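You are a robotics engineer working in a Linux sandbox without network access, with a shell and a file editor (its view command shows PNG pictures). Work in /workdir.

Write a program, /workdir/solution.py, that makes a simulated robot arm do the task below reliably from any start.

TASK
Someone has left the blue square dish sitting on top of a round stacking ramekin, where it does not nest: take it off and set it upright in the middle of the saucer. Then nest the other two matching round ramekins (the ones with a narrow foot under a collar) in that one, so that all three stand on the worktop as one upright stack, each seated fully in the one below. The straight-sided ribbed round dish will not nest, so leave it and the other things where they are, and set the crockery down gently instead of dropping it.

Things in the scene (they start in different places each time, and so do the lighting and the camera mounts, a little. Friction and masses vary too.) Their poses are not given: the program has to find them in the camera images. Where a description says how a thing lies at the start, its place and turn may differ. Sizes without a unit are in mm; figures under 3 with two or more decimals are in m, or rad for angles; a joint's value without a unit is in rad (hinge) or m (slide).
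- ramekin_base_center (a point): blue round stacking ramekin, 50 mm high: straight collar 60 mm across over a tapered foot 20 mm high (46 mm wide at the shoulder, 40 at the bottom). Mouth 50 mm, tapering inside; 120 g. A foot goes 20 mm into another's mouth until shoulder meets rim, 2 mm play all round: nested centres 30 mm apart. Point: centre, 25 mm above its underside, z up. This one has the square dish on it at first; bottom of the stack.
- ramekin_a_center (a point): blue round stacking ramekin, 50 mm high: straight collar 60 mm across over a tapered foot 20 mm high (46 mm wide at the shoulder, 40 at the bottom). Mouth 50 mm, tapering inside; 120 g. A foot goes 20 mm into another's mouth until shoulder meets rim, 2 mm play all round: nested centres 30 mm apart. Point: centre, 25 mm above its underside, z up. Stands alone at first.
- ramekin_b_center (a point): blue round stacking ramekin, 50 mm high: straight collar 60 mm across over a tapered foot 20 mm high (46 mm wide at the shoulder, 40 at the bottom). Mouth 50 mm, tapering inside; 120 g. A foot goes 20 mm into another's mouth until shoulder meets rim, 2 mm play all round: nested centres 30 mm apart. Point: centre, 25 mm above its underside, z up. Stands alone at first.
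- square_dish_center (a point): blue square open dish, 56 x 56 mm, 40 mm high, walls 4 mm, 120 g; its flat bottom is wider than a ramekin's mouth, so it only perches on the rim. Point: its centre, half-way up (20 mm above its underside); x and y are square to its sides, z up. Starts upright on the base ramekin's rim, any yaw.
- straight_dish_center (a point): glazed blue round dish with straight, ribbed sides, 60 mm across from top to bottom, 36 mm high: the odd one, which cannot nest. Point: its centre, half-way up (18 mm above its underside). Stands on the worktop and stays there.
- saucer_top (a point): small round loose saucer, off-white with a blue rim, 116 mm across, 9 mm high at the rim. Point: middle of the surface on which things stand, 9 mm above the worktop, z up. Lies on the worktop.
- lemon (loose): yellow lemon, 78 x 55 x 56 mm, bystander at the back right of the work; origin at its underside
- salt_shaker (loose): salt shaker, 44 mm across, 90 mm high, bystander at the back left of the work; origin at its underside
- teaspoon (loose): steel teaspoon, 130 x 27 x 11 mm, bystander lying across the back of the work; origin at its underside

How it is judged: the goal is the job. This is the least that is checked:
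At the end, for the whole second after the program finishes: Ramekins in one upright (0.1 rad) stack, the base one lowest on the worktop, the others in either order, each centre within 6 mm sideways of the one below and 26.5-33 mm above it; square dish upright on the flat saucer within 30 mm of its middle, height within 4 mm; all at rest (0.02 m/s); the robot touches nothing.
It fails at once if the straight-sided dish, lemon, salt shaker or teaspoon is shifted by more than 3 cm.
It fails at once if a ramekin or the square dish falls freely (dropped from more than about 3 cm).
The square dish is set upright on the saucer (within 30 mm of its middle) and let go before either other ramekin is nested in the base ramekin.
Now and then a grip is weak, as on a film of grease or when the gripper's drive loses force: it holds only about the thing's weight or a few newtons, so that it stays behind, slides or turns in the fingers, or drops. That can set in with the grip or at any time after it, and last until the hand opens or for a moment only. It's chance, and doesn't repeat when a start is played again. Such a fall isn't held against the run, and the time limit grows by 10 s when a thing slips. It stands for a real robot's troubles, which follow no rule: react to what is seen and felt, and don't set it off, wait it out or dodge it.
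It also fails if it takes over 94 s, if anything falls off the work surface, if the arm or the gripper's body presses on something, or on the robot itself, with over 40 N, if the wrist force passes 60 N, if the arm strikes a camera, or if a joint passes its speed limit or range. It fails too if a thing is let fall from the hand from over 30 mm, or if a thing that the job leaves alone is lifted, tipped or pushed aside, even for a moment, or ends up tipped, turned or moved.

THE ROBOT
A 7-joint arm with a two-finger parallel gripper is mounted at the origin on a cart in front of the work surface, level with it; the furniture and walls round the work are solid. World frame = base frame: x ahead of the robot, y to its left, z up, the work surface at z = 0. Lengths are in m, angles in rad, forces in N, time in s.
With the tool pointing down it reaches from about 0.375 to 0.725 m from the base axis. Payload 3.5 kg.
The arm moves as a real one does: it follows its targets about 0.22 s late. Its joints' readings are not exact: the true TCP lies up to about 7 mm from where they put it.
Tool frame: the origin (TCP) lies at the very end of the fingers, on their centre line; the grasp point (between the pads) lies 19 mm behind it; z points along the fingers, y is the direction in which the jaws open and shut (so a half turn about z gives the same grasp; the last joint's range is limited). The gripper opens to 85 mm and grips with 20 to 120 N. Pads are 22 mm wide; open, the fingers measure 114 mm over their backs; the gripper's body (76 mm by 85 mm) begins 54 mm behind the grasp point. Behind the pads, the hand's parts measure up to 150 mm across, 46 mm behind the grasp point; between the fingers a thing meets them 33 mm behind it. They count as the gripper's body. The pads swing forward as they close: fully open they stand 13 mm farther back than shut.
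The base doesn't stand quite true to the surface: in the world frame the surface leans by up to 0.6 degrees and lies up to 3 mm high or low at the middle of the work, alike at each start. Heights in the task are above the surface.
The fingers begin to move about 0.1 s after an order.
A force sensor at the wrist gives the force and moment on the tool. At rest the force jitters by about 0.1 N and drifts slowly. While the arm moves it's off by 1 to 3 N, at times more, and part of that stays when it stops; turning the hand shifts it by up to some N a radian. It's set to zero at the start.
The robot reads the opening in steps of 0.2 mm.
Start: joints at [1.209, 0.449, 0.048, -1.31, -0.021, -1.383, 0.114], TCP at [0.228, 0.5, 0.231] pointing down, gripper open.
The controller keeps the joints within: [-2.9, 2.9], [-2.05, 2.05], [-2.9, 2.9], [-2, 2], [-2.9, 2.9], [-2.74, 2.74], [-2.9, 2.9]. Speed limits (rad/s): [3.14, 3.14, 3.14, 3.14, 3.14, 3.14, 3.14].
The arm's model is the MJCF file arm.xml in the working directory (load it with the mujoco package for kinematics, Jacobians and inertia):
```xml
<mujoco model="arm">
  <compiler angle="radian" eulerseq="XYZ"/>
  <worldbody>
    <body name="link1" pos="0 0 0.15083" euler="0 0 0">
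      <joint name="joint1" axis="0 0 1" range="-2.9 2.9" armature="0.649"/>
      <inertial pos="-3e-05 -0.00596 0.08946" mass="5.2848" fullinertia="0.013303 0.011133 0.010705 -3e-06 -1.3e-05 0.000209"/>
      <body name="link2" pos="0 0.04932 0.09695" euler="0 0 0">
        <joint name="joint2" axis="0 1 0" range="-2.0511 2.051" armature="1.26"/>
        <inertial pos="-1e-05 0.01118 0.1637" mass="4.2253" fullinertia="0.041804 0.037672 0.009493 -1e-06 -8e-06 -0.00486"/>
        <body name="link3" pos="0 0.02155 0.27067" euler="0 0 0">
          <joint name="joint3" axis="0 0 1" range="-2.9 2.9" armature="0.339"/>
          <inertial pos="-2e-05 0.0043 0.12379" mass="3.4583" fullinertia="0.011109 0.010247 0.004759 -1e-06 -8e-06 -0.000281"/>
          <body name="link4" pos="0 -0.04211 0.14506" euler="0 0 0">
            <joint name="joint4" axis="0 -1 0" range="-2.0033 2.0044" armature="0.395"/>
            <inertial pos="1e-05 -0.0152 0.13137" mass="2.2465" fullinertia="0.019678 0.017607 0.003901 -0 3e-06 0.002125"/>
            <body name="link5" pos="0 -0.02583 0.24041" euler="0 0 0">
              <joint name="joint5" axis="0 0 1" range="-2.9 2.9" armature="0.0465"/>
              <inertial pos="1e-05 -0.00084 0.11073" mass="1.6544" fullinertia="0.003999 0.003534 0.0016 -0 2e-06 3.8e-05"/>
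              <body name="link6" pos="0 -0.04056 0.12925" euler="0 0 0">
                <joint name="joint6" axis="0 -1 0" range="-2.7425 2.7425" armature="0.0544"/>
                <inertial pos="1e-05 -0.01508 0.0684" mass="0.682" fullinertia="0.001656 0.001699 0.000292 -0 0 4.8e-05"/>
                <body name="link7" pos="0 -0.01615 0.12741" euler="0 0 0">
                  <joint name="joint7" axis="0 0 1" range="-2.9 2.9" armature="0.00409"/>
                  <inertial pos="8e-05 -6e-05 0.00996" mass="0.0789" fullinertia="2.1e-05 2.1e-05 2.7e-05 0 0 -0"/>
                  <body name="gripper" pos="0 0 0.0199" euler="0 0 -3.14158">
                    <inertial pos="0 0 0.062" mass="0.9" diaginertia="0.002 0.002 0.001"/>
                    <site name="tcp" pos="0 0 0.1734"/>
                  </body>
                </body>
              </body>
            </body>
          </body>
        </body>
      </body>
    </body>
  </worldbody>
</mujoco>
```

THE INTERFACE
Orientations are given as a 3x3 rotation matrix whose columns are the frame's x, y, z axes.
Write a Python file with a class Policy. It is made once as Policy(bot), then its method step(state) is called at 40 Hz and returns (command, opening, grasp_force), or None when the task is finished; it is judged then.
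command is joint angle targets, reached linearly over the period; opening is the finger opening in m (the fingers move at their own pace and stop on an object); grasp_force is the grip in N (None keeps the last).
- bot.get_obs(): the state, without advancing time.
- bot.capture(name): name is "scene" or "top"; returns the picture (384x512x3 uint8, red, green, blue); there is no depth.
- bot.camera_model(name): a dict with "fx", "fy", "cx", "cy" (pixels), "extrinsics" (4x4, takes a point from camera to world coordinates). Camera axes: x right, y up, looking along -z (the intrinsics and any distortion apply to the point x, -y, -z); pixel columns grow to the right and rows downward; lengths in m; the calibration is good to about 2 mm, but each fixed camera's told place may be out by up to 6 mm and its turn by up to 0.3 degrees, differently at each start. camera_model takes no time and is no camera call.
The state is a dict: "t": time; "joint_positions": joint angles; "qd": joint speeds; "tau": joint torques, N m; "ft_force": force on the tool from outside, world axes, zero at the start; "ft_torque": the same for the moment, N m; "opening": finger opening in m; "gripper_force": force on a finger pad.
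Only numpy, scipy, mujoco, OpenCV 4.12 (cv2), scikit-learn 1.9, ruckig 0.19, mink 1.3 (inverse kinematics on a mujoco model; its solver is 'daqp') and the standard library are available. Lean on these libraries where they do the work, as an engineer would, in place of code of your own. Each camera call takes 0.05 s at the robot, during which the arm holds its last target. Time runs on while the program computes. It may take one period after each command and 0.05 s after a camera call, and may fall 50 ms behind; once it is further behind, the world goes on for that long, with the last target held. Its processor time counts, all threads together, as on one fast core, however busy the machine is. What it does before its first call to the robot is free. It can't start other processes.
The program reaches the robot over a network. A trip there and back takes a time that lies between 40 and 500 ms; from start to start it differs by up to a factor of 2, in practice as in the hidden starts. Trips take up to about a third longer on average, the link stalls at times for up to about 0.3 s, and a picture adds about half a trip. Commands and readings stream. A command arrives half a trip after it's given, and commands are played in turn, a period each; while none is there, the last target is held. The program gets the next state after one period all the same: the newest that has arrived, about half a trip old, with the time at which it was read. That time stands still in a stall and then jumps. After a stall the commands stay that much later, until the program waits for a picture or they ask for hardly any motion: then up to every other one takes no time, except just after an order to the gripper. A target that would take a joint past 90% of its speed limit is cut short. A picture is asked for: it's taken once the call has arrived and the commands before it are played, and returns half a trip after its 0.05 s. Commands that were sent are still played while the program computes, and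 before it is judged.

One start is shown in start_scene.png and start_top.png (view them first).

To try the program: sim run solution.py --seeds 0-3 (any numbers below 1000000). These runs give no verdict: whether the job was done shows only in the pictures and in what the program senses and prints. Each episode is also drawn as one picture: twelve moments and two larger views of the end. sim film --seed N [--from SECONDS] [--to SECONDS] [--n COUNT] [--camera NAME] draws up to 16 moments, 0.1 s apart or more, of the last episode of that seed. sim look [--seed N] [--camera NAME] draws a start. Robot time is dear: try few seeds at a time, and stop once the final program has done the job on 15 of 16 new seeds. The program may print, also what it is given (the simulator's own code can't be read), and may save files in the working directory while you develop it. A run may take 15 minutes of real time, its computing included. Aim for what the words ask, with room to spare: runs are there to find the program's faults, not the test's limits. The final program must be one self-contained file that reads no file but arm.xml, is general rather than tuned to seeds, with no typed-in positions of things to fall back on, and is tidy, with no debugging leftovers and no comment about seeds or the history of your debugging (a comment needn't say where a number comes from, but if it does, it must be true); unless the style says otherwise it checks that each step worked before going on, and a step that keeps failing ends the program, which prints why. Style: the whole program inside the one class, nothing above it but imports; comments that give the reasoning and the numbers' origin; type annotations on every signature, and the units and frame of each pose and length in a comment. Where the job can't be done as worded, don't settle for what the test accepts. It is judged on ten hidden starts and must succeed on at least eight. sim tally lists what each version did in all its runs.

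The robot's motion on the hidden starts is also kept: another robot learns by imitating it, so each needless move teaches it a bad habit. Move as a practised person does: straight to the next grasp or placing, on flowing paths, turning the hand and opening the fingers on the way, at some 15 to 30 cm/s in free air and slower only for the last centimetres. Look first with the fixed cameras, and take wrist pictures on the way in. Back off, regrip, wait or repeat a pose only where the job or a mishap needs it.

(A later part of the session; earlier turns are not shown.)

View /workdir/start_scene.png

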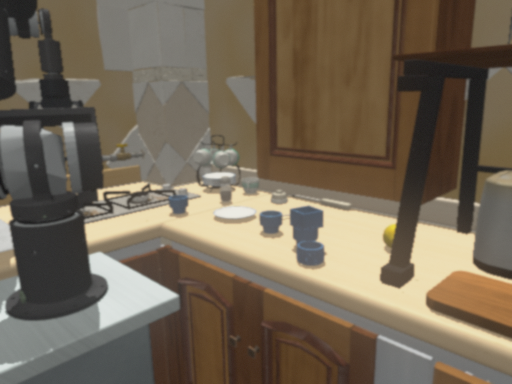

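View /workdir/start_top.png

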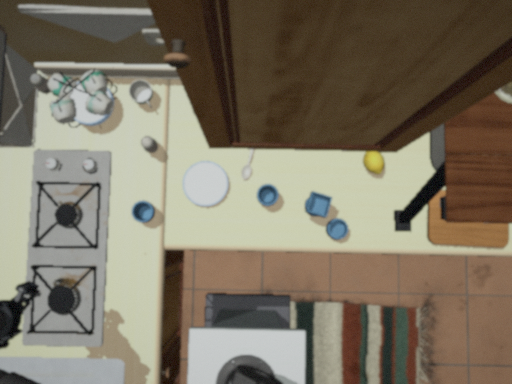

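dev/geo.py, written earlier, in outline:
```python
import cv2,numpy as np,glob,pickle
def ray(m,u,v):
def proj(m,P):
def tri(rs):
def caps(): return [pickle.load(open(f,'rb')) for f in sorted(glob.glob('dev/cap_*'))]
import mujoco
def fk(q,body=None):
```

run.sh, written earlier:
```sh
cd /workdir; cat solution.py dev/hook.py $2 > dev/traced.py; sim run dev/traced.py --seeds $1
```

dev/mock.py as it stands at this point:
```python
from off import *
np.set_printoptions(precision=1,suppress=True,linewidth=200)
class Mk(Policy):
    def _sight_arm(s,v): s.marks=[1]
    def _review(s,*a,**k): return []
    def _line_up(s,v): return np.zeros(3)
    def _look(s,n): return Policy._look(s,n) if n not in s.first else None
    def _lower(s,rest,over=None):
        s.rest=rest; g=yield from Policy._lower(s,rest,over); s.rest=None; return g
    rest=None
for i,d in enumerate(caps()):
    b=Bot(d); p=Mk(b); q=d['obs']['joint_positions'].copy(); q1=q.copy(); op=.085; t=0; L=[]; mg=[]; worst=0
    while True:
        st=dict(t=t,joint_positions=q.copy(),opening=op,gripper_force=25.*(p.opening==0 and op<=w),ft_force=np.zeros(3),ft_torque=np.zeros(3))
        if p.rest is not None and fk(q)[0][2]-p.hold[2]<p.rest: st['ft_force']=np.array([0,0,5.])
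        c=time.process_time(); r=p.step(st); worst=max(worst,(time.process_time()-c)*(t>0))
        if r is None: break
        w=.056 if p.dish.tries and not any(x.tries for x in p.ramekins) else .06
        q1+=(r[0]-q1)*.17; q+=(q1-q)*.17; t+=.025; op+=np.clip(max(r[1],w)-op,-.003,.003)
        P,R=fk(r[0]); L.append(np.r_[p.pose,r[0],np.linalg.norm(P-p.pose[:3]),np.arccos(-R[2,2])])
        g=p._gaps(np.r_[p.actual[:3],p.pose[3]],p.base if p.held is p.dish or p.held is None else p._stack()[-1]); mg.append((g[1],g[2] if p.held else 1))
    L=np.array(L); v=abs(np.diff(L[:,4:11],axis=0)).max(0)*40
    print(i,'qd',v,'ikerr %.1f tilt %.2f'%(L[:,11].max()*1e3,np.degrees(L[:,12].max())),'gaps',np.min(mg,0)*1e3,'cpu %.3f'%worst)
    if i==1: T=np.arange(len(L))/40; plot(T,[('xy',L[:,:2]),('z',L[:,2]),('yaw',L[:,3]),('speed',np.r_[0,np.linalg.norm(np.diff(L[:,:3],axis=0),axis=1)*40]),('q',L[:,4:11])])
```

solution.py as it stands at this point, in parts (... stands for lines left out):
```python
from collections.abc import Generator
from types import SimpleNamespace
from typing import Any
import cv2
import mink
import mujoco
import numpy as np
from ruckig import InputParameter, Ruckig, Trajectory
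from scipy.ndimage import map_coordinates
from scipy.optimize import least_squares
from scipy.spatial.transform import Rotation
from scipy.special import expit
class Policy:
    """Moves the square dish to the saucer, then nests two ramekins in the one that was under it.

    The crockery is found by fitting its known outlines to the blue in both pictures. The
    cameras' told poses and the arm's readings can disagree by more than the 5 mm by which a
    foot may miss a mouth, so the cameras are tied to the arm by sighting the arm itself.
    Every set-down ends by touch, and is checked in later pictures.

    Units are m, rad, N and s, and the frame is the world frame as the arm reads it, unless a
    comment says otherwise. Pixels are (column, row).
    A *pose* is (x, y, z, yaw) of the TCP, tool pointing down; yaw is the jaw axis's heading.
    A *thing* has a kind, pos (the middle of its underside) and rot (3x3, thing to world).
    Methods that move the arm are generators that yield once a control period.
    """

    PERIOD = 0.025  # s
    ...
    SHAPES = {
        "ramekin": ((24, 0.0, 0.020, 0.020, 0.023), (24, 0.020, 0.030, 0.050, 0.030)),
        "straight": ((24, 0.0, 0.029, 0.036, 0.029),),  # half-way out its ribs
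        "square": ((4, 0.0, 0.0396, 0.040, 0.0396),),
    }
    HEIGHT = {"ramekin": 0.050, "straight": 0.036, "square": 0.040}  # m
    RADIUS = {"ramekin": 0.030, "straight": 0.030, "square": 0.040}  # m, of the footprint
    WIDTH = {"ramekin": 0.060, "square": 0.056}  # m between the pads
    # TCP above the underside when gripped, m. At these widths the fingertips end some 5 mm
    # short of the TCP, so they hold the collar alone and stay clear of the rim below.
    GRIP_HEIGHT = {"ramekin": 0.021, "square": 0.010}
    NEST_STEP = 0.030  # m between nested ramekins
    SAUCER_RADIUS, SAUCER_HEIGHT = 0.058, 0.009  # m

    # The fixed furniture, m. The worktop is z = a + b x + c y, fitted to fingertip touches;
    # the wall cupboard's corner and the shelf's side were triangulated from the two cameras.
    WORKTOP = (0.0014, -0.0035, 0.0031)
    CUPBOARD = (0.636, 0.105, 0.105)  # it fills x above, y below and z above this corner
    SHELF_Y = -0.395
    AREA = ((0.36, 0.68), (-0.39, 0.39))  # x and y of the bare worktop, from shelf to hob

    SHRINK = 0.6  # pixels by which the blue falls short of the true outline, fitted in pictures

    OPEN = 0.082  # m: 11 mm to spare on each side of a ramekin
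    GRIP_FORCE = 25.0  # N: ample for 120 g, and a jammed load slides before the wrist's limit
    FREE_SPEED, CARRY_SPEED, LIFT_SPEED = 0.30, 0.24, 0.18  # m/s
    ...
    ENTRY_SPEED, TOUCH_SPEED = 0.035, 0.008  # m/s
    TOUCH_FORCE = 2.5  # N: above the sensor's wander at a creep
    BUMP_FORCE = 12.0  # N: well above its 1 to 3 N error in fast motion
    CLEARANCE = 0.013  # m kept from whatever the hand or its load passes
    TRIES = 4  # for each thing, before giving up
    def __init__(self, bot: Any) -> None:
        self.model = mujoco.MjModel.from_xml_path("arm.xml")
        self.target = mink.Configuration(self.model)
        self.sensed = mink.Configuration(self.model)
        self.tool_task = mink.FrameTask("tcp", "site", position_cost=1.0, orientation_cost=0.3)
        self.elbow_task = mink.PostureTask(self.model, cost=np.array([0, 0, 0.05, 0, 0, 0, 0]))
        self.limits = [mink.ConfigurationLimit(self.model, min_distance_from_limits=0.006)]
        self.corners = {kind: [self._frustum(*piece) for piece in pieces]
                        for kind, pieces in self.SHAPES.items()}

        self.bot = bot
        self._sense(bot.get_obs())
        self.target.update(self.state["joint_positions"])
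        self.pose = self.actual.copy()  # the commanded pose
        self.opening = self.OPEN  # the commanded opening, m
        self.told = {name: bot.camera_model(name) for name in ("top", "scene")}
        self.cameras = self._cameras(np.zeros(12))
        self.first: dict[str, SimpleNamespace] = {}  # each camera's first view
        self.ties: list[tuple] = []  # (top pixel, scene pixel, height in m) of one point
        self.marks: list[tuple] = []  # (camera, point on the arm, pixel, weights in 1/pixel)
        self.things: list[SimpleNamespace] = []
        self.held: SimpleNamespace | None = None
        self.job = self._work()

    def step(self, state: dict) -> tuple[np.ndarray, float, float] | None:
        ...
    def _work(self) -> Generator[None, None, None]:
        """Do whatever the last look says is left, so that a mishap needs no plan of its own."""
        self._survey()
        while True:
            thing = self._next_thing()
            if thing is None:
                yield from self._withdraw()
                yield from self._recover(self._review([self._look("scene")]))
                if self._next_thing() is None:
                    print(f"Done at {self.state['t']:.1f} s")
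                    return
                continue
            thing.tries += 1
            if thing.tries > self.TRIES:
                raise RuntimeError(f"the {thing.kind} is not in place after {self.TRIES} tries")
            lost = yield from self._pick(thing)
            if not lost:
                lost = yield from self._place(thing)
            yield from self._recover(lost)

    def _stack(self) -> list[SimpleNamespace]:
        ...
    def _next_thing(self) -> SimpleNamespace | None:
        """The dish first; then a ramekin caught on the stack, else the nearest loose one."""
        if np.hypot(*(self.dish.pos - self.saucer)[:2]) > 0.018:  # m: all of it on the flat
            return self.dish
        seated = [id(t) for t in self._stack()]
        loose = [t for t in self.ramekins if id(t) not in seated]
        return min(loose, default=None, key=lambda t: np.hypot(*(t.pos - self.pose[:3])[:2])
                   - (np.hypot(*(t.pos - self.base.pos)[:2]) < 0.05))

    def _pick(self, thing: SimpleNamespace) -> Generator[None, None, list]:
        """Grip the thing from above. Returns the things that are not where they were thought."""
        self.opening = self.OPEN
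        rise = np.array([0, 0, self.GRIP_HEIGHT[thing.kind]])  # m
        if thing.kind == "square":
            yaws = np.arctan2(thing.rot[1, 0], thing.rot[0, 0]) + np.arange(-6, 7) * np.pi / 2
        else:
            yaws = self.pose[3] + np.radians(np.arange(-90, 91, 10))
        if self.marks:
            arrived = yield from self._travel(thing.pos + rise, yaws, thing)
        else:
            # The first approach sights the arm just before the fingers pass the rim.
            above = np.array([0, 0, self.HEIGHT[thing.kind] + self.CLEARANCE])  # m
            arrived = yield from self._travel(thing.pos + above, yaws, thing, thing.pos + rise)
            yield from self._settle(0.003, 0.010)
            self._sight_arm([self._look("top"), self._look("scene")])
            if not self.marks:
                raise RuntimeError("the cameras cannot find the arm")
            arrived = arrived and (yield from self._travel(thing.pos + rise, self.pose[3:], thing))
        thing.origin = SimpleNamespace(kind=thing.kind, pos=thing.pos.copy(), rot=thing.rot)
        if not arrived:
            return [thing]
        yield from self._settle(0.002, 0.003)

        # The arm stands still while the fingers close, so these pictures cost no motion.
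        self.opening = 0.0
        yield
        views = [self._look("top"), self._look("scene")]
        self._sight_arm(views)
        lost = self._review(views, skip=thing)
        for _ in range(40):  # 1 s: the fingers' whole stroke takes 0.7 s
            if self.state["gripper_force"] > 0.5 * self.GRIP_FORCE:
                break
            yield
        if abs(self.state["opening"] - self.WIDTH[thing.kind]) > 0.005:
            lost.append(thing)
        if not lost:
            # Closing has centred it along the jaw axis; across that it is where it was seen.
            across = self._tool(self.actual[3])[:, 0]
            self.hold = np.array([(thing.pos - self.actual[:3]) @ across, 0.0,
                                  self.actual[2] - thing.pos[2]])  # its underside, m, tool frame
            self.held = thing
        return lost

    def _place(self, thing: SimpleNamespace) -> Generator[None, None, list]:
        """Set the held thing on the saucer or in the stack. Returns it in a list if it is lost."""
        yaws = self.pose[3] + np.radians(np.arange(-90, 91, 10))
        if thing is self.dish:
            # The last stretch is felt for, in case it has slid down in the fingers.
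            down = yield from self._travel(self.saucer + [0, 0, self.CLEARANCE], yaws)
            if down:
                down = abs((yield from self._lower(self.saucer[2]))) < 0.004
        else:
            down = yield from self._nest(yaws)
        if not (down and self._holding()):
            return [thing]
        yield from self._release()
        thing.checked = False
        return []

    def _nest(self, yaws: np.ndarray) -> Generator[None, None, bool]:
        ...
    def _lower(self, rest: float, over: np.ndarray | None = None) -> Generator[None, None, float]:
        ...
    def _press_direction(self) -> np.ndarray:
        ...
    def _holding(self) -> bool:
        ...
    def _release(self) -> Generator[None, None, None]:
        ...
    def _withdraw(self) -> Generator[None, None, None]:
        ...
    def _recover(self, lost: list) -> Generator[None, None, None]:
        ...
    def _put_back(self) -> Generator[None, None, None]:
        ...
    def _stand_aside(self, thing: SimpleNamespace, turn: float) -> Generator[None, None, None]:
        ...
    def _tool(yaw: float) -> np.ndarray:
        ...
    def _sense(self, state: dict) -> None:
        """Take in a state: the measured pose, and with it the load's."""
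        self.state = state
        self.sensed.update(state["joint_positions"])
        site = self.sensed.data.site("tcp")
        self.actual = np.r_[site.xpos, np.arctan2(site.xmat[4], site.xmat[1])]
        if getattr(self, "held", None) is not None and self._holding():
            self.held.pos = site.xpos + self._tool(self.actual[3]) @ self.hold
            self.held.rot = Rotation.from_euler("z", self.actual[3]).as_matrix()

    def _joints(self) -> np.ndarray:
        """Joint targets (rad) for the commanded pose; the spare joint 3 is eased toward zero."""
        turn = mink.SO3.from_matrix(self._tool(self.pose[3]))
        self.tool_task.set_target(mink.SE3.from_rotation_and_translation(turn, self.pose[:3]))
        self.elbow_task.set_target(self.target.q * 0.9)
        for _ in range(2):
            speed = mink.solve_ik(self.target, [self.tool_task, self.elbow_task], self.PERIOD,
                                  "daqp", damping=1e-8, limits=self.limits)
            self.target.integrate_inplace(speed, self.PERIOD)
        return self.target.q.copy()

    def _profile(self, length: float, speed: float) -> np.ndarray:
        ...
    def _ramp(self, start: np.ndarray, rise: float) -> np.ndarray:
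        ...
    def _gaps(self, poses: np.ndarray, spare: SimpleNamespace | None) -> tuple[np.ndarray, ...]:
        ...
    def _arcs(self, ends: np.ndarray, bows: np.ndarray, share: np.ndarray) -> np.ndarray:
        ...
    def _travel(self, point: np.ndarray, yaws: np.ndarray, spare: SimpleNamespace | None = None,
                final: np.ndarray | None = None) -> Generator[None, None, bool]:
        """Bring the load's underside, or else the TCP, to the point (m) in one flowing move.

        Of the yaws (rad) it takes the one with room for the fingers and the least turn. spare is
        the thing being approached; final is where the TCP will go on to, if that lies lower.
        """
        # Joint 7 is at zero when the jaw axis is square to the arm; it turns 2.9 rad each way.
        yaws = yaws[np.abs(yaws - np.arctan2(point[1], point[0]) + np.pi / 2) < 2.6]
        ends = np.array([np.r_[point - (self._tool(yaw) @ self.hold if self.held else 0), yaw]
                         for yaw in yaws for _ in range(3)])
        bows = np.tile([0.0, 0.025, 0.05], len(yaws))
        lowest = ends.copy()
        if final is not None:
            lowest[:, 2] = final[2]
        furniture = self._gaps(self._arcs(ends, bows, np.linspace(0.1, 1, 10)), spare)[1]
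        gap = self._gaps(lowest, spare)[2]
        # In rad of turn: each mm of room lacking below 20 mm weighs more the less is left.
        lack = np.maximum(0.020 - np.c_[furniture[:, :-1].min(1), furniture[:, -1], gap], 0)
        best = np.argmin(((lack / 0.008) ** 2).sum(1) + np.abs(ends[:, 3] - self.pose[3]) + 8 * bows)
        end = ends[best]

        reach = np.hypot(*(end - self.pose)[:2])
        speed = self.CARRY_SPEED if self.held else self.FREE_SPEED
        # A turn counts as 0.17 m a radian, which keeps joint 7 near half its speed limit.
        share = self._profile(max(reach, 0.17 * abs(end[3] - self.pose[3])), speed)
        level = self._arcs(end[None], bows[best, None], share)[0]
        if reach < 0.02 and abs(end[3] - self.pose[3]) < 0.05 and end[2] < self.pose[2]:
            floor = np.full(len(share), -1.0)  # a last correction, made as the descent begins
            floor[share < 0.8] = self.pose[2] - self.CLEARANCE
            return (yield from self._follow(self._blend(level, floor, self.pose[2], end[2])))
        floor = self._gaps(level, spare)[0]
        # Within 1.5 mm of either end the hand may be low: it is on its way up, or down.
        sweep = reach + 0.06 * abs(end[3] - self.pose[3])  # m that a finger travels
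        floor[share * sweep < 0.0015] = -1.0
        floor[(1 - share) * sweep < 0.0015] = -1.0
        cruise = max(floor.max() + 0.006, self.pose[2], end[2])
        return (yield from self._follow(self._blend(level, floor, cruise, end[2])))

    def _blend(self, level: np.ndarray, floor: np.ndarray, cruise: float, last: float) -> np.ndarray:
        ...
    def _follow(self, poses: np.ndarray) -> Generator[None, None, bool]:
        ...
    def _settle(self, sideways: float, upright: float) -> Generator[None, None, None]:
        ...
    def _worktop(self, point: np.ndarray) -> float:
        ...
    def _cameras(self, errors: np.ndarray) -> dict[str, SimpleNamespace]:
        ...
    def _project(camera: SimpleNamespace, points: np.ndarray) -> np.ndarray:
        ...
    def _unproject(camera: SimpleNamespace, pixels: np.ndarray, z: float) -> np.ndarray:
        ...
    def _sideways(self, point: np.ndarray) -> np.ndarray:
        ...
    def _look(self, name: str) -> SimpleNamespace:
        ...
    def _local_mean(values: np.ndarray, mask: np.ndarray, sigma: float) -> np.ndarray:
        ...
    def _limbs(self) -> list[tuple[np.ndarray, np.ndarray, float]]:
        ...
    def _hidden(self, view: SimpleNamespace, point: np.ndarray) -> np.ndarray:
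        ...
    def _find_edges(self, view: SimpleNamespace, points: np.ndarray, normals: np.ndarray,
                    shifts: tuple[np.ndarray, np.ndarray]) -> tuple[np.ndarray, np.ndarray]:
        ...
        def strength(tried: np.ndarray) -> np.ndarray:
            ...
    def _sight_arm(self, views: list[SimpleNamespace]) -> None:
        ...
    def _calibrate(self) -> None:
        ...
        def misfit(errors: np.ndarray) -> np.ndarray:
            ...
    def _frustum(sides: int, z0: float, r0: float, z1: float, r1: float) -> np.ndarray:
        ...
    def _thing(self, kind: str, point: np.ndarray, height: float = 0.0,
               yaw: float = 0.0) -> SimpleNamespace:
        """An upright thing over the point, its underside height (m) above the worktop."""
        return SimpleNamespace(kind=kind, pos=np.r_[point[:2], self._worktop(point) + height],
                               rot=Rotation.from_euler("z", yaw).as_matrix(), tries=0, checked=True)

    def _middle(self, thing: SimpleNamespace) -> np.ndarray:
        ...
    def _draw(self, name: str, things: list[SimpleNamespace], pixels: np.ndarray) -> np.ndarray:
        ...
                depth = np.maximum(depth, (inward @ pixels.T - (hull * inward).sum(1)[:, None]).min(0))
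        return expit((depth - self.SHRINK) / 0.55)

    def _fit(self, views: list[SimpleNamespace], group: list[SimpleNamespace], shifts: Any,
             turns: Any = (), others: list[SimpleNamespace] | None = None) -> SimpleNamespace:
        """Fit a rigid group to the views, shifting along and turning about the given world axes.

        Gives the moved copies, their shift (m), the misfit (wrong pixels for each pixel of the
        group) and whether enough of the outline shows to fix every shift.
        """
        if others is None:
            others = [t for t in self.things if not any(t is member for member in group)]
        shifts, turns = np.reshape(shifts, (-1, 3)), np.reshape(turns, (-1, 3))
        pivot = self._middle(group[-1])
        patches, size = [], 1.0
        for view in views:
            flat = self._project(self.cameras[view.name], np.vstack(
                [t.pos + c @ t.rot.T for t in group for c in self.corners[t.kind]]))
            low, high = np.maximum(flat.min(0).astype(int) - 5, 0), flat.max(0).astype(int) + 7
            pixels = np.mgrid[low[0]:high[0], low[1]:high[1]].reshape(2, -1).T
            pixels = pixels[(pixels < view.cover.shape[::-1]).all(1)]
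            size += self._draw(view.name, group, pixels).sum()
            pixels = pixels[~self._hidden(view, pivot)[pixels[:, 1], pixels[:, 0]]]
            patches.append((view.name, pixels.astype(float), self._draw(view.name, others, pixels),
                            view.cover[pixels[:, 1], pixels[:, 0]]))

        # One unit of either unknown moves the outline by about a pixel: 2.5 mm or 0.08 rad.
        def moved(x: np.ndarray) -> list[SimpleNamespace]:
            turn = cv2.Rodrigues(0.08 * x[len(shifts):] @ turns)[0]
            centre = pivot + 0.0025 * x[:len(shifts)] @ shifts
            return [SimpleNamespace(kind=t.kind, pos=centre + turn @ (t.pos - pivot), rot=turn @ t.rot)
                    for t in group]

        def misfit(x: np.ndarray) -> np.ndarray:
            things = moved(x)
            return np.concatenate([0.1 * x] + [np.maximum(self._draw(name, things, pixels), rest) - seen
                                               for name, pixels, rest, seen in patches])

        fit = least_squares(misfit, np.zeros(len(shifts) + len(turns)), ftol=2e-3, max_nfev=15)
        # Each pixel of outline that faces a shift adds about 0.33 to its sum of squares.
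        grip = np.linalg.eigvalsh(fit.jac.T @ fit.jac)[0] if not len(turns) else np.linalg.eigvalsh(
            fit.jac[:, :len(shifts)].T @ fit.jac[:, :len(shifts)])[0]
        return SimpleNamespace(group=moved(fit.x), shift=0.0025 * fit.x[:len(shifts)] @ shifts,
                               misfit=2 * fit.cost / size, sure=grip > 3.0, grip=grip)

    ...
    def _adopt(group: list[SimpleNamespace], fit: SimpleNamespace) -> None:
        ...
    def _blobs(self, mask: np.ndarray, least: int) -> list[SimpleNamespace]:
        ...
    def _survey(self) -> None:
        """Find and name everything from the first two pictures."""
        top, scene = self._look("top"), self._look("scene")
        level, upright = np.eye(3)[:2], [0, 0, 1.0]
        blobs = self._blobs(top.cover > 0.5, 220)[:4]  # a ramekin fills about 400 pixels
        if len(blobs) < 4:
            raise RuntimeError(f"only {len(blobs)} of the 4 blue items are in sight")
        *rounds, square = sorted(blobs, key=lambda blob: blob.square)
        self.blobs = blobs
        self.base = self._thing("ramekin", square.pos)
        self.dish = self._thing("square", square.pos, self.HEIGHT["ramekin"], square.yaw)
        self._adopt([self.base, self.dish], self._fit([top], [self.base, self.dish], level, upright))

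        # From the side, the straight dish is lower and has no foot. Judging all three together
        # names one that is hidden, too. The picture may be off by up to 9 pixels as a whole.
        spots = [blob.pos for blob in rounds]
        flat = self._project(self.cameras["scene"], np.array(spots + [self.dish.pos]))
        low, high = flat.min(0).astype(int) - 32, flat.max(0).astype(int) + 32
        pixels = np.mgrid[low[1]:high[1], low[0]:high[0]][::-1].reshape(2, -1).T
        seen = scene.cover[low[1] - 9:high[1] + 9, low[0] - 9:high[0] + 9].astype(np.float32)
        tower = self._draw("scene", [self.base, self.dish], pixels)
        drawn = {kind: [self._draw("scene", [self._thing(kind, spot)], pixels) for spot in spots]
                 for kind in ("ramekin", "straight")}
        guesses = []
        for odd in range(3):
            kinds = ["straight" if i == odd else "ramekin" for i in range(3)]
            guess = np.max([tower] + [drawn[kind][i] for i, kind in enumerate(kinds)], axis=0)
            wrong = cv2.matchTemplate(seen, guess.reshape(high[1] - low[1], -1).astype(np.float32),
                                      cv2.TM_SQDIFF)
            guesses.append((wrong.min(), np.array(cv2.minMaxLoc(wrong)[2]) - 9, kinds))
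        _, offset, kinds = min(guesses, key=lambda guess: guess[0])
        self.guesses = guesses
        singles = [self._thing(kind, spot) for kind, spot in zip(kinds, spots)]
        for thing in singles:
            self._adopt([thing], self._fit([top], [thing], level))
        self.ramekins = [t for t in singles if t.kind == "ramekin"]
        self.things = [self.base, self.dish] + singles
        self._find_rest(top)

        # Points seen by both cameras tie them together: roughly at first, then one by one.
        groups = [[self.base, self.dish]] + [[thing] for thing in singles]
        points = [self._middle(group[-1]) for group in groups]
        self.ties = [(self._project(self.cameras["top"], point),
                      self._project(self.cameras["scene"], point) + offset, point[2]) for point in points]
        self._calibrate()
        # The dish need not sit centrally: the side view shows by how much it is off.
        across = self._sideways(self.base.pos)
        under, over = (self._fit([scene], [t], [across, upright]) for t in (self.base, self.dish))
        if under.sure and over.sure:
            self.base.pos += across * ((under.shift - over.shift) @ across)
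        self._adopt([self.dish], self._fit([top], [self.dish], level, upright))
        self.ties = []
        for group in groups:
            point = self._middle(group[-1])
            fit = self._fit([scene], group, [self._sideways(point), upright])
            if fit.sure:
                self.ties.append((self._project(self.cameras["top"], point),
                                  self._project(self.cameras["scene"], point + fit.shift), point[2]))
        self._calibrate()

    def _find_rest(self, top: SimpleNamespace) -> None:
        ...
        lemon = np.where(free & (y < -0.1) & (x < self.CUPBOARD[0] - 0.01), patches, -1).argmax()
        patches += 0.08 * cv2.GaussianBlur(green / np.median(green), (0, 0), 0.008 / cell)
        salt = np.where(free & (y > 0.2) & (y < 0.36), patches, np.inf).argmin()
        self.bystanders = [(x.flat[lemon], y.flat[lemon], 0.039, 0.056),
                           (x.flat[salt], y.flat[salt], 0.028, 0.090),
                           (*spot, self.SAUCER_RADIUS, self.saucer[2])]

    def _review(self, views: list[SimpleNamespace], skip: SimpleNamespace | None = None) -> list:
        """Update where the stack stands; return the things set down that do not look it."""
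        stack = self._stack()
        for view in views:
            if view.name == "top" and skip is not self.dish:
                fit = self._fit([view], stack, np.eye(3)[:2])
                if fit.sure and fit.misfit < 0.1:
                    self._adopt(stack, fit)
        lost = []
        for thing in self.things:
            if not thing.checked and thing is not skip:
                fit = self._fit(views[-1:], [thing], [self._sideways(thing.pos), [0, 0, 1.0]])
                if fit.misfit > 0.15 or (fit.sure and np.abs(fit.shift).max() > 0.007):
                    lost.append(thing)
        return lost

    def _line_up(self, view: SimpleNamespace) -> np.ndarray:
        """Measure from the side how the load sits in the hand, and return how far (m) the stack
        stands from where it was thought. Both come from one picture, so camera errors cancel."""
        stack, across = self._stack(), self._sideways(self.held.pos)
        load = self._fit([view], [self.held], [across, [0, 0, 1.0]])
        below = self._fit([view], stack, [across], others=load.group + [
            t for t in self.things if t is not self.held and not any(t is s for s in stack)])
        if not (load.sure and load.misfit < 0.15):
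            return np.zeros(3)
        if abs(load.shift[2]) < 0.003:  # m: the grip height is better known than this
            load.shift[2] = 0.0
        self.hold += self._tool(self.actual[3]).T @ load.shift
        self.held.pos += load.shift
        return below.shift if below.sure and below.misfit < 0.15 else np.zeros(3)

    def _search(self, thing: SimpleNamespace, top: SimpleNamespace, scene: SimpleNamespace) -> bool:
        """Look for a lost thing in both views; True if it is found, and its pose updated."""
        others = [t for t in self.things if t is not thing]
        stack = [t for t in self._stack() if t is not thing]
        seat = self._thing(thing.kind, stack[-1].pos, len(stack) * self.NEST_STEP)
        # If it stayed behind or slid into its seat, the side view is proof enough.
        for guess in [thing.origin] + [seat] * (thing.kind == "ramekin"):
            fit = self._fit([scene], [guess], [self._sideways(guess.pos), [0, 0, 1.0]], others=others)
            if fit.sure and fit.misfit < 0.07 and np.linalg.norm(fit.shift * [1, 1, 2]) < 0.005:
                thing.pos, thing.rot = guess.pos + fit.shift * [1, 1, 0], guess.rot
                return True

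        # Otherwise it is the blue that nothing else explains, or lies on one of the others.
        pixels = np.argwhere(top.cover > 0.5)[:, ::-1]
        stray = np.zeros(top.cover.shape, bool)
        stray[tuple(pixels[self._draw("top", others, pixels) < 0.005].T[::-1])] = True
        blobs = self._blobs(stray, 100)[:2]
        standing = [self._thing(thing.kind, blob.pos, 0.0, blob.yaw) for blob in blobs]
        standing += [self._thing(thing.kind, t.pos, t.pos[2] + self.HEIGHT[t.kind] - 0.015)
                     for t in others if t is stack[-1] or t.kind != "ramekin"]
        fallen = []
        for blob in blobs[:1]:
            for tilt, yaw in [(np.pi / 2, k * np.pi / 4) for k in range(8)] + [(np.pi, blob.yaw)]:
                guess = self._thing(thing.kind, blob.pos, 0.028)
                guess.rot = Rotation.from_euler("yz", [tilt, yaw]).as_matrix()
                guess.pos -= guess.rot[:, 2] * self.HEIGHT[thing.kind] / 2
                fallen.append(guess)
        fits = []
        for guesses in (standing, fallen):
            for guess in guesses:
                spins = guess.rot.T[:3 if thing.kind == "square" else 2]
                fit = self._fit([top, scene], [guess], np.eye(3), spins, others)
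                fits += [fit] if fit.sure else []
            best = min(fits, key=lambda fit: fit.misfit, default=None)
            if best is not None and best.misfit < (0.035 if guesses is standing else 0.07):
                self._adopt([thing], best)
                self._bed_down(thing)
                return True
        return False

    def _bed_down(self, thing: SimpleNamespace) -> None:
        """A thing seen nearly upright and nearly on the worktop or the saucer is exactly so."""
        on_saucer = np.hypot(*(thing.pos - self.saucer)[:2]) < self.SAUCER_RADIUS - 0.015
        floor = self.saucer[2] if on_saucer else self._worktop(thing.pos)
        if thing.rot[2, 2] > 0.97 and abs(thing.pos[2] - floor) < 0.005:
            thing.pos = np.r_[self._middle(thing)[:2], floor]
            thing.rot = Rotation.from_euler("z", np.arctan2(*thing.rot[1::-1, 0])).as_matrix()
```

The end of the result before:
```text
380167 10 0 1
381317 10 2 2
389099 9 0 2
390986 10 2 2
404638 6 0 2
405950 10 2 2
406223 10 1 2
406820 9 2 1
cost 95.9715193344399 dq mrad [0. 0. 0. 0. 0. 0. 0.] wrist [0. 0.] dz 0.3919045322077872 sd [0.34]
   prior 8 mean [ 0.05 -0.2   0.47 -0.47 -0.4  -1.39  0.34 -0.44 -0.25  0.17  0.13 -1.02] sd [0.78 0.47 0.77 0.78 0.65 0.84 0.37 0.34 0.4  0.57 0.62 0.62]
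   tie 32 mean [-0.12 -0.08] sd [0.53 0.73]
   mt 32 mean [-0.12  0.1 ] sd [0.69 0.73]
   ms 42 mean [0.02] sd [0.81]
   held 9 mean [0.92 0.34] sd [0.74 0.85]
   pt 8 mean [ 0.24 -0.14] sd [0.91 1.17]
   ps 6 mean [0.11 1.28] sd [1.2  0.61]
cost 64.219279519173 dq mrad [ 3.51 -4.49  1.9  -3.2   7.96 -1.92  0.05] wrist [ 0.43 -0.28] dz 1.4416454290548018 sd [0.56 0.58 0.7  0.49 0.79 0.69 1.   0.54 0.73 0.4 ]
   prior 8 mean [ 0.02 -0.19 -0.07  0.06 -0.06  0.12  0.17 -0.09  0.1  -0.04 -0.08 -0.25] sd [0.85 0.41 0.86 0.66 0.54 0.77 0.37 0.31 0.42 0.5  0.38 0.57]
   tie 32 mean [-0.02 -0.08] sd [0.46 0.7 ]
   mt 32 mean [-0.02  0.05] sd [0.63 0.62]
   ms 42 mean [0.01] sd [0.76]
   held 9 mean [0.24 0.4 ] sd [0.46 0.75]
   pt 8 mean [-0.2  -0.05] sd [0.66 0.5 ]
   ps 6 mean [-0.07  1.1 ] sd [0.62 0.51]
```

```bash
cd /workdir; cat > dev/plane.py <<'E'
from geo import *
import sys
dq=np.array(eval(sys.argv[1]))*1e-3; P=[]
for f in glob.glob('dev/touch_*'):
    C,L=pickle.load(open(f,'rb'))
    for c in C[1:]: q=c['obs']['joint_positions']; P.append(fk(q+dq)[0]); print(((P[-1]-fk(q)[0])*1e3).round(1),end='')
P=np.array(P); A=np.c_[np.ones(len(P)),P[:,:2]]; c=np.linalg.lstsq(A,P[:,2],rcond=None)[0]; print('\n',c.round(4),((A@c-P[:,2])*1e3).round(2))
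E
python dev/plane.py "[3.5,-4.5,1.9,-3.2,8,-1.9,0]"; grep -n "def _recover" -A48 solution.py | head -60
```

```text
[-3.3  3.1  0.9][-2.2  4.6  1.1][-1.7  4.   0.8][-0.2  5.3  1.2][0.  4.5 0.9][-2.9  3.7  1. ][-1.9  4.3  0.9][-1.5  4.   0.8][-0.1  5.3  1.2][0.4 4.6 0.9]
 [ 0.0009 -0.0009  0.0028] [-0.05  0.02  0.06 -0.   -0.   -0.03  0.03  0.03 -0.02 -0.04]
292:    def _recover(self, lost: list) -> Generator[None, None, None]:
293-        """Find lost things again, taking the arm out of the top camera's way if need be."""
294-        if not lost:
295-            return
296-        print(f"{self.state['t']:.1f} s: lost track of the {' and '.join(t.kind for t in lost)}")
297-        if self.held is not None and self._holding():
298-            lost = [t for t in lost if t is not self.held]
299-            yield from self._put_back()
300-        self.held = None
301-        self.opening = self.OPEN
302-        yield from self._settle(0.003, 0.003)
303-        for thing in lost:
304-            for turn in (0.0, 0.45, -0.45):  # rad about the base, away from the place
305-                if turn:
306-                    yield from self._stand_aside(thing, turn)
307-                if self._search(thing, self._look("top"), self._look("scene")):
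308-                    break
309-            else:
310-                raise RuntimeError(f"the {thing.kind} cannot be found")
311-            if thing.rot[2, 2] < 0.8:
312-                raise RuntimeError(f"the {thing.kind} has tipped over")
313-
314-    def _put_back(self) -> Generator[None, None, None]:
315-        """Return a load that would not go down to where it was picked up."""
316-        origin = self.held.origin.pos
317-        yaws = self.pose[3] + np.radians(np.arange(-90, 91, 10))
318-        if (yield from self._travel(origin + [0, 0, self.CLEARANCE], yaws)):
319-            yield from self._lower(origin[2])
320-        elif self._holding():
321-            raise RuntimeError(f"the {self.held.kind} is blocked on its way back")
322-        yield from self._release()
323-
324-    def _stand_aside(self, thing: SimpleNamespace, turn: float) -> Generator[None, None, None]:
325-        """Hover over the front of the worktop, turn (rad) round the base from the thing."""
326-        heading = np.clip(np.arctan2(thing.pos[1], thing.pos[0]) + turn, -0.6, 0.95)  # rad
327-        spot = np.array([0.46 * np.cos(heading), 0.46 * np.sin(heading), 0.13])  # m
328-        yield from self._travel(spot, self.pose[3] + np.radians([-45, 0, 45]))
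329-        yield from self._settle(0.010, 0.010)
330-
331-    # ------------------------------------------------------------------ motion
332-
333-    @staticmethod
334-    def _tool(yaw: float) -> np.ndarray:
335-        """Tool-to-world rotation, pointing down with the jaw axis at yaw (rad)."""
336-        c, s = np.cos(yaw), np.sin(yaw)
337-        return np.array([[-s, c, 0.0], [c, s, 0.0], [0.0, 0.0, -1.0]])
338-
339-    def _sense(self, state: dict) -> None:
340-        """Take in a state: the measured pose, and with it the load's."""
```

```bash
cd /workdir; python - <<'E'
s=open('solution.py').read()
def rep(a,b,new):
    global s
    i=s.index(a); j=s.index(b,i) if b else len(s); s=s[:i]+new+s[j:]
def sub(a,b):
    global s
    assert a in s,a; s=s.replace(a,b)
sub('''    # The fixed furniture''','''    # True joint angles less their readings, rad: fitted to sightings of the arm and its load in
    # many pictures. They come to 5 mm at the TCP; sighting the arm takes out most of any rest.
    JOINT_OFFSETS = np.array([3.5, -4.5, 1.9, -3.2, 8.0, -1.9, 0.0]) * 1e-3

    # The fixed furniture''')
sub("WORKTOP = (0.0014, -0.0035, 0.0031)","WORKTOP = (0.0009, -0.0009, 0.0028)")
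sub('self.target.update(self.state["joint_positions"])','self.target.update(self.sensed.q)')
sub('self.sensed.update(state["joint_positions"])','self.sensed.update(state["joint_positions"] + self.JOINT_OFFSETS)')
sub("return self.target.q.copy()","return self.target.q - self.JOINT_OFFSETS")
sub("min_distance_from_limits=0.006","min_distance_from_limits=0.012")
sub("the world frame as the arm reads it, unless a\n    comment says otherwise.","the world frame, unless a comment says\n    otherwise.")
sub('''        self._sense(bot.get_obs())
''','''        self.held: SimpleNamespace | None = None
        self.hold = np.zeros(3)  # the held thing's underside, m in the tool frame
        self.press = np.zeros(6)  # force (N) and moment (N m) of the last touch
        self._sense(bot.get_obs())
''')
sub('''        self.held: SimpleNamespace | None = None
        self.job''','''        self.job''')
sub('getattr(self, "held", None) is not None','self.held')
sub("  # its underside, m, tool frame\n","\n")
sub("thing.checked = False","thing.placed = True"); sub("tries=0, checked=True","tries=0, placed=False")
sub('''        if np.hypot(*(self.dish.pos - self.saucer)[:2]) > 0.018:  # m: all of it on the flat
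''','''        off = self.dish.pos - self.saucer  # m; within 15 mm even its corners are on the flat
        if np.hypot(*off[:2]) > 0.015 or abs(off[2]) > 0.004:
''')
sub('''        floor[share * sweep < 0.0015] = -1.0
''','''        if self.held and self.held.pos[2] < self.held.origin.pos[2] + 0.005:
            # Rise most of the pads' reach first: a thing that stays behind is then not dragged.
            floor[share * sweep < 0.01] = self.pose[2] + 0.022
        floor[share * sweep < 0.0015] = -1.0
'''.replace("floor[share * sweep < 0.01] = self.pose[2] + 0.022","floor = np.where(share * sweep < 0.01, np.maximum(floor, self.pose[2] + 0.022), floor)"))
rep('        # Each pixel of outline that faces','    @staticmethod\n    def _adopt','''        gain = sum(((rest - seen) ** 2).sum() for _, _, rest, seen in patches) - 2 * fit.cost
        # A pixel of outline that faces a shift adds about 0.3 to the curvature: ask for ten.
        slopes = fit.jac[:, :len(shifts)]
        curvature = np.linalg.eigvalsh(slopes.T @ slopes)[0]
        return SimpleNamespace(group=moved(fit.x), shift=0.0025 * fit.x[:len(shifts)] @ shifts,
                               misfit=2 * fit.cost / size, gain=gain, grip=curvature,
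                               sure=curvature > 3.0 and gain > 0.15 * size)

''')
sub('''the misfit (wrong pixels for each pixel of the
        group) and whether enough of the outline shows to fix every shift.''','''the misfit (wrong pixels for each pixel of the
        group), the gain (pixels that only the group explains) and whether enough of it shows to
        be sure of every shift.''')
rep('    def _review','    def _line_up','''    def _update(self, top: SimpleNamespace, skip: SimpleNamespace | None = None) -> None:
        """Refit the stack and the loose ramekins, as far as the top view shows them."""
        stack = self._stack()
        groups = [[t] for t in self.ramekins if not any(t is s for s in stack)] + [stack]
        for group in groups:
            if skip is None or np.hypot(*(group[0].pos - skip.pos)[:2]) > 0.05:
                fit = self._fit([top], group, np.eye(3)[:2])
                if fit.sure and fit.misfit < 0.06:
                    self._adopt(group, fit)

    def _misplaced(self, scene: SimpleNamespace) -> list[SimpleNamespace]:
        """The dish and the stack's top ramekin, if set down but seen not to be in place."""
        wrong = []
        for thing in (self.dish, self._stack()[-1]):
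            if thing.placed:
                fit = self._fit([scene], [thing], [self._sideways(thing.pos), [0, 0, 1.0]])
                if fit.misfit > 0.25 or (fit.sure and np.linalg.norm(fit.shift) > 0.009):
                    wrong.append(thing)
        return wrong

''')
sub('self._review([self._look("scene")])','self._misplaced(self._look("scene"))')
sub('''        views = [self._look("top"), self._look("scene")]
        self._sight_arm(views)
        lost = self._review(views, skip=thing)
''','''        top, scene = self._look("top"), self._look("scene")
        self._sight_arm([top, scene])
        self._update(top, skip=thing)
        lost = self._misplaced(scene)
''')
sub('''        self.opening = self.OPEN
        rise =''','''        self.opening, thing.placed = self.OPEN, False
        rise =''')
sub('''                if self._search(thing, self._look("top"), self._look("scene")):
                    break
''','''                top, scene = self._look("top"), self._look("scene")
                if self._search(thing, top, scene):
                    self._update(top, skip=thing)  # it may have knocked the others
                    break
''')
rep('        fits = []\n        for guesses','    def _bed_down','''        best = None
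        for guesses in (standing, fallen):
            for guess in guesses:
                spins = guess.rot.T[:3 if thing.kind == "square" else 2]
                fit = self._fit([top, scene], [guess], np.eye(3), spins, others)
                # Things mostly land as they were held, so a later guess must do clearly better.
                if fit.sure and (best is None or fit.gain > 1.02 * best.gain):
                    best = fit
            if best is not None and best.misfit < 0.03:
                break
        if best is None or best.misfit > 0.07:
            return False
        self._adopt([thing], best)
        self._bed_down(thing)
        return True

''')
sub('''            for tilt, yaw in [(np.pi / 2, k * np.pi / 4) for k in range(8)] + [(np.pi, blob.yaw)]:
''','''            # On its side, or for a ramekin upside down; the dish's outline is alike both ways up.
            lies = [(np.pi / 2, k * np.pi / 4) for k in range(8)] + [(np.pi, 0.0)]
            for tilt, yaw in lies[:4] if thing.kind == "square" else lies:
''')
open('solution.py','w').write(s)
E
sed -i 's/def _review(s,\*a,\*\*k): return \[\]/def _misplaced(s,*a,**k): return []\n    def _update(s,*a,**k): pass/' dev/mock.py
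mkdir -p dev/old; cp dev/runs/* dev/old/
export OMP_NUM_THREADS=1 OPENBLAS_NUM_THREADS=1; python dev/off.py | grep -v top | cut -c1-70; python dev/mock.py 2>&1 | grep qd | head -4; sh dev/run.sh 6-9
```

```text
0.14 [0.05 0.24] [ 65.28 262.35 306.41] [4.3  0.22] [-0.04 -0.07 -0.01
0.13 [0.04 0.33] [ 53.83 302.4  355.53] [3.91 0.64] [-0.09  0.41 -0.03
0.12 [0.05 0.32] [ 62.86 219.78 384.3 ] [4.14 0.22] [-0.05 -0.04  0.07
0.12 [0.03 0.34] [ 67.6  301.91 319.76] [3.45 0.34] [-0.08  0.09 -0.16
0.12 [0.02 0.33] [ 30.36 229.01 291.41] [3.62 0.41] [ 0.05  0.07  0.06
0.11 [0.05 0.27] [ 26.55 156.69 168.27] [4.17 0.32] [-0.04  0.22  0.09
0.12 [0.04 0.21] [ 39.21 223.75 272.12] [2.8  0.57] [-0.17  0.14  0.16
0.15 [0.02 0.25] [ 41.82 172.78 338.6 ] [4.54 0.48] [ 0.07  0.02  0.19
0.15 [0.03 0.27] [ 44.81 146.59 148.8 ] [4.67 0.33] [ 0.08 -0.13 -0.05
0.14 [0.04 0.35] [ 64.63 137.71 244.84] [4.63 0.29] [-0.11 -0.12  0.16
0.14 [0.05 0.34] [ 31.5   97.69 239.52] [4.06 0.28] [ 0.08 -0.13 -0.09
0.14 [0.04 0.36] [ 13.44 173.73 210.86] [4.11 0.28] [ 0.03  0.07  0.01
0.12 [0.03 0.25] [ 39.98 228.6  233.03] [4.72 0.45] [-0.1  -0.1   0.03
0.12 [0.03 0.3 ] [ 25.62 232.9  271.97] [4.04 0.4 ] [ 0.08  0.11 -0.03
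0 qd [0.9 0.6 0.2 0.7 0.1 0.4 0.8] ikerr 5.6 tilt 0.49 gaps [7.5 0.9] cpu 0.002
1 qd [0.6 0.5 0.2 0.8 0.1 0.6 1.2] ikerr 5.7 tilt 0.50 gaps [8.2 0.9] cpu 0.002
2 qd [0.7 0.5 0.2 0.6 0.1 0.4 0.7] ikerr 5.6 tilt 0.49 gaps [39.1  0.9] cpu 0.002
3 qd [0.7 0.5 0.2 0.6 0.1 0.5 0.6] ikerr 5.6 tilt 0.49 gaps [19.3  0.9] cpu 0.002
seed 6: ran (22.59 s, 0.11 s of it while the program computed)
  peaks (forces smoothed over 0.04 s; joint_speed as a share of its limit): {'wrist_N': 14.69, 'joint_speed': 0.18}
  printed:
    2.4 sight 2 [ 0.5 -3.2  0. ] at [475.3 301.3 105.3] yaw -28
    3.5 sight 2 [0.  0.6 0. ] at [476.  298.   61.7] yaw -28
    3.5   fit ['top'] ['ram']  [-0.  -0.1  0. ] mis 0.004 grip 7.8
    3.5   fit ['top'] ['ram']  [-0.  -0.1  0. ] mis 0.003 grip 7.8
    7.9 lower gap -0.7 [0.6 1.2 7.9] [-0.8 -0.6] hold [ 0.5  0.  10.3]
    10.4 sight 2 [-0.2  0.1  0. ] at [ 520.  -103.9   21.5] yaw -28
    10.4   fit ['top'] ['ram']  [0. 0. 0.] mis 0.003 grip 7.9
    10.4   fit ['top'] ['ram']  [ 0.7 -1.3  0. ] mis 0.003 grip 7.8
    10.4   fit ['scene'] ['squ']  [ 0.8 -1.3  2.7] mis 0.011 grip 22.9
    13.2   fit ['scene'] ['ram'] HELD [-0.3  0.2 -2. ] mis 0.033 grip 2.4
    13.2   fit ['scene'] ['ram']  [ 0. -0.  0.] mis 0.033 grip 4.9
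    14.6 lower gap 0.8 [ 0.  -0.   4.3] [-1.   0.2] hold [ 0.1  0.  21.5]
    16.9 sight 2 [-0.1  0.1  0. ] at [452.  187.9  22.5] yaw -28
    16.9   fit ['top'] ['ram', 'ram']  [ 0.2 -0.1  0. ] mis 0.000 grip 0.0
    16.9   fit ['scene'] ['squ']  [ 0.9 -1.4  2.7] mis 0.010 grip 22.9
    16.9   fit ['scene'] ['ram']  [-0.4  0.3  0. ] mis 0.003 grip 0.0
    18.6   fit ['scene'] ['ram'] HELD [ 0.  -0.  -0.1] mis 0.014 grip 2.5
    18.6   fit ['scene'] ['ram', 'ram']  [-0.3  0.2  0. ] mis 0.012 grip 10.2
    20.1 lower gap 0.3 [-0.3  0.4  3.9] [ 0.4 -0.9] hold [-0.4  0.  21.5]
    21.3   fit ['scene'] ['squ']  [ 0.8 -1.3  2.7] mis 0.010 grip 22.9
    21.3   fit ['scene'] ['ram']  [ 0.  -0.  -0.4] mis 0.009 grip 3.8
    Done at 21.3 s
    id 389099
seed 7: ran (27.69 s, 0.11 s of it while the program computed)
  peaks (forces smoothed over 0.04 s; joint_speed as a share of its limit): {'wrist_N': 13.61, 'joint_speed': 0.59}
  printed:
    4.1 sight 2 [ 1.1 -0.8  0. ] at [ 436.3 -250.4  103.2] yaw -13
    5.4 sight 2 [-0.6  0.2  0. ] at [ 437.3 -251.    60. ] yaw -13
    5.4   fit ['top'] ['ram']  [ 0.  -0.1  0. ] mis 0.001 grip 8.5
    5.4   fit ['top'] ['ram']  [ 0. -0.  0.] mis 0.001 grip 8.3
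    7.7 lower gap -0.3 [0.3 0.4 4.8] [-1.   0.1] hold [-0.2  0.  10.4]
    10.2 sight 2 [0.1 0.3 0. ] at [463.2   5.3  21.7] yaw -13
    10.2   fit ['top'] ['ram']  [-0.1 -0.   0. ] mis 0.001 grip 7.1
    10.2   fit ['top'] ['ram']  [1.9 1.  0. ] mis 0.001 grip 8.2
    10.2   fit ['scene'] ['squ']  [ 0.7 -0.9  1.3] mis 0.017 grip 8.9
    11.1 s: lost track of the ramekin
    11.9   fit ['scene'] ['ram']  [ 0.1 -0.1 -1.2] mis 0.012 grip 6.9
    11.9   fit ['top'] ['ram']  [0.1 0.1 0. ] mis 0.001 grip 8.3
    11.9   fit ['top'] ['ram']  [0. 0. 0.] mis 0.001 grip 8.2
    13.6 sight 2 [0.  0.2 0. ] at [463.4   5.6  21.8] yaw -13
    13.6   fit ['top'] ['ram']  [-0.1 -0.1  0. ] mis 0.001 grip 7.1
    13.6   fit ['top'] ['ram']  [-0. -0.  0.] mis 0.001 grip 8.2
    13.6   fit ['scene'] ['squ']  [ 0.8 -1.   1.1] mis 0.019 grip 8.9
    15.8   fit ['scene'] ['ram'] HELD [-0.5  0.7 -0.9] mis 0.009 grip 3.8
    15.8   fit ['scene'] ['ram']  [-0.7  0.9  0. ] mis 0.024 grip 17.2
    17.3 lower gap 0.4 [-0.7  0.7  5.3] [-1. -0.] hold [ 0.6 -0.7 21.4]
    20.7 sight 2 [-0.1  0.   0. ] at [559.3 135.4  22. ] yaw 7
    20.7   fit ['top'] ['ram', 'ram']  [ 1.6 -1.8  0. ] mis 0.002 grip 8.7
    20.7   fit ['scene'] ['squ']  [ 1.4 -1.7  0.9] mis 0.022 grip 5.7
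    20.7   fit ['scene'] ['ram']  [-0.5  0.7 -0.5] mis 0.038 grip 5.3
    23.5   fit ['scene'] ['ram'] HELD [-0.   0.   0.1] mis 0.020 grip 6.6
    23.5   fit ['scene'] ['ram', 'ram']  [-1.3  1.8  0. ] mis 0.025 grip 23.0
    25.1 lower gap 0.2 [0.1 0.1 4.1] [-0.8 -0.5] hold [-0.2 -0.  21.5]
    26.4   fit ['scene'] ['squ']  [ 0.9 -1.1 -0.8] mis 0.029 grip 5.4
    26.4   fit ['scene'] ['ram']  [ 0.6 -0.7 -0.8] mis 0.011 grip 10.0
    Done at 26.4 s
    id 405950
seed 8: ran (23.47 s, 0.12 s of it while the program computed)
  peaks (forces smoothed over 0.04 s; joint_speed as a share of its limit): {'wrist_N': 13.14, 'joint_speed': 0.18}
  printed:
    2.2 sight 2 [-2.  -1.4  0. ] at [415.4 308.3 105.3] yaw -29
    3.4 sight 2 [-0.4  0.3  0. ] at [413.5 307.   61.7] yaw -29
    3.4   fit ['top'] ['ram']  [-0.1 -0.   0. ] mis 0.002 grip 7.9
    3.4   fit ['top'] ['ram']  [-0.1  0.   0. ] mis 0.003 grip 8.0
    7.2 lower gap -1.1 [ 0.1 -0.3  4.6] [-0.8  0.5] hold [ 0.2  0.  10.4]
    9.7 sight 2 [0.1 0.2 0. ] at [ 437.1 -288.6   21.1] yaw -29
    9.7   fit ['top'] ['ram']  [ 0. -0.  0.] mis 0.002 grip 7.9
    9.7   fit ['top'] ['ram']  [-0.2 -0.7  0. ] mis 0.003 grip 8.3
    9.7   fit ['scene'] ['squ']  [ 1.6 -2.1  4.8] mis 0.017 grip 1.9
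    13.3   fit ['scene'] ['ram'] HELD [ 0.6 -0.4 -0.1] mis 0.024 grip 2.6
    13.3   fit ['scene'] ['ram']  [ 0.2 -0.1  0. ] mis 0.025 grip 6.9
    14.8 lower gap 0.7 [-0.2  0.4  4.8] [-1.  -0.2] hold [ 0.7  0.  21.5]
    17.4 sight 2 [-0.2  0.3  0. ] at [531.5 136.2  22.3] yaw -29
    17.4   fit ['top'] ['ram', 'ram']  [ 0.4 -0.1  0. ] mis 0.001 grip 4.7
    17.4   fit ['scene'] ['squ']  [ 0.3 -0.4  2.1] mis 0.014 grip 10.2
    17.4   fit ['scene'] ['ram']  [-0.1  0.  -1.5] mis 0.010 grip 3.7
    19.4   fit ['scene'] ['ram'] HELD [ 0.5 -0.3 -0. ] mis 0.017 grip 2.7
    19.4   fit ['scene'] ['ram', 'ram']  [-0.  0.  0.] mis 0.014 grip 11.3
    20.9 lower gap 0.3 [-0.2  0.3  4.5] [-0.2 -1. ] hold [-0.8  0.  21.6]
    22.1   fit ['scene'] ['squ']  [ 0.3 -0.4  2. ] mis 0.012 grip 10.1
    22.1   fit ['scene'] ['ram']  [ 0.  -0.  -1.5] mis 0.009 grip 3.8
    Done at 22.1 s
    id 380167
seed 9: ran (24.35 s, 0.12 s of it while the program computed)
  peaks (forces smoothed over 0.04 s; joint_speed as a share of its limit): {'wrist_N': 13.76, 'joint_speed': 0.27}
  printed:
    4.1 sight 2 [-3.2 -3.3  0. ] at [ 429.8 -249.5  103.3] yaw -31
    5.3 sight 2 [-0.1 -0.   0. ] at [ 426.9 -252.9   60.1] yaw -31
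    5.3   fit ['top'] ['ram']  [0.3 0.  0. ] mis 0.001 grip 4.3
    5.3   fit ['top'] ['ram']  [ 0.1 -0.1  0. ] mis 0.002 grip 8.0
    9.3 lower gap 0.3 [-0.3  0.3  6. ] [-0.8  0.6] hold [-0.1  0.  10.3]
    12.1 sight 2 [-0.2  0.   0. ] at [457.4  23.9  21.9] yaw -31
    12.1   fit ['top'] ['ram']  [-0.1  0.   0. ] mis 0.001 grip 7.7
    12.1   fit ['top'] ['ram']  [0. 1. 0.] mis 0.002 grip 8.1
    12.1   fit ['scene'] ['squ']  [-0.7  0.5  1.7] mis 0.030 grip 6.6
    14.4   fit ['scene'] ['ram'] HELD [-1.6  2.2 -0.3] mis 0.006 grip 4.9
    14.4   fit ['scene'] ['ram']  [-0.  0.  0.] mis 0.011 grip 22.4
    16.0 lower gap -0.1 [-0.7  0.5  3.7] [-0.8 -0.6] hold [ 0.2 -2.5 21.5]
    18.5 sight 2 [-0.4  0.1  0. ] at [ 549.  -156.3   21.3] yaw -31
    18.5   fit ['top'] ['ram', 'ram']  [ 0.6 -2.1  0. ] mis 0.003 grip 8.4
    18.5   fit ['scene'] ['squ']  [-0.7  0.4  1.7] mis 0.029 grip 6.6
    18.5   fit ['scene'] ['ram']  [-0.3  0.5  3.3] mis 0.020 grip 2.6
    20.3   fit ['scene'] ['ram'] HELD [-0.7  0.9  0.2] mis 0.018 grip 9.0
    20.3   fit ['scene'] ['ram', 'ram']  [-0.2  0.3  0. ] mis 0.018 grip 35.4
    21.8 lower gap 0.7 [-0.1  0.   5.1] [ 0.1 -1. ] hold [ 0.2 -1.  21.6]
    23.0   fit ['scene'] ['squ']  [-0.7  0.4  1.8] mis 0.028 grip 6.6
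    23.0   fit ['scene'] ['ram']  [ 0.1 -0.2 -1.4] mis 0.011 grip 11.3
    Done at 23.0 s
    id 378911
seed 6 drawn, picture: /workdir/pics/film_29_6.png
seed 7 drawn, picture: /workdir/pics/film_29_7.png
seed 8 drawn, picture: /workdir/pics/film_29_8.png
seed 9 drawn, picture: /workdir/pics/film_29_9.png
4 run
```

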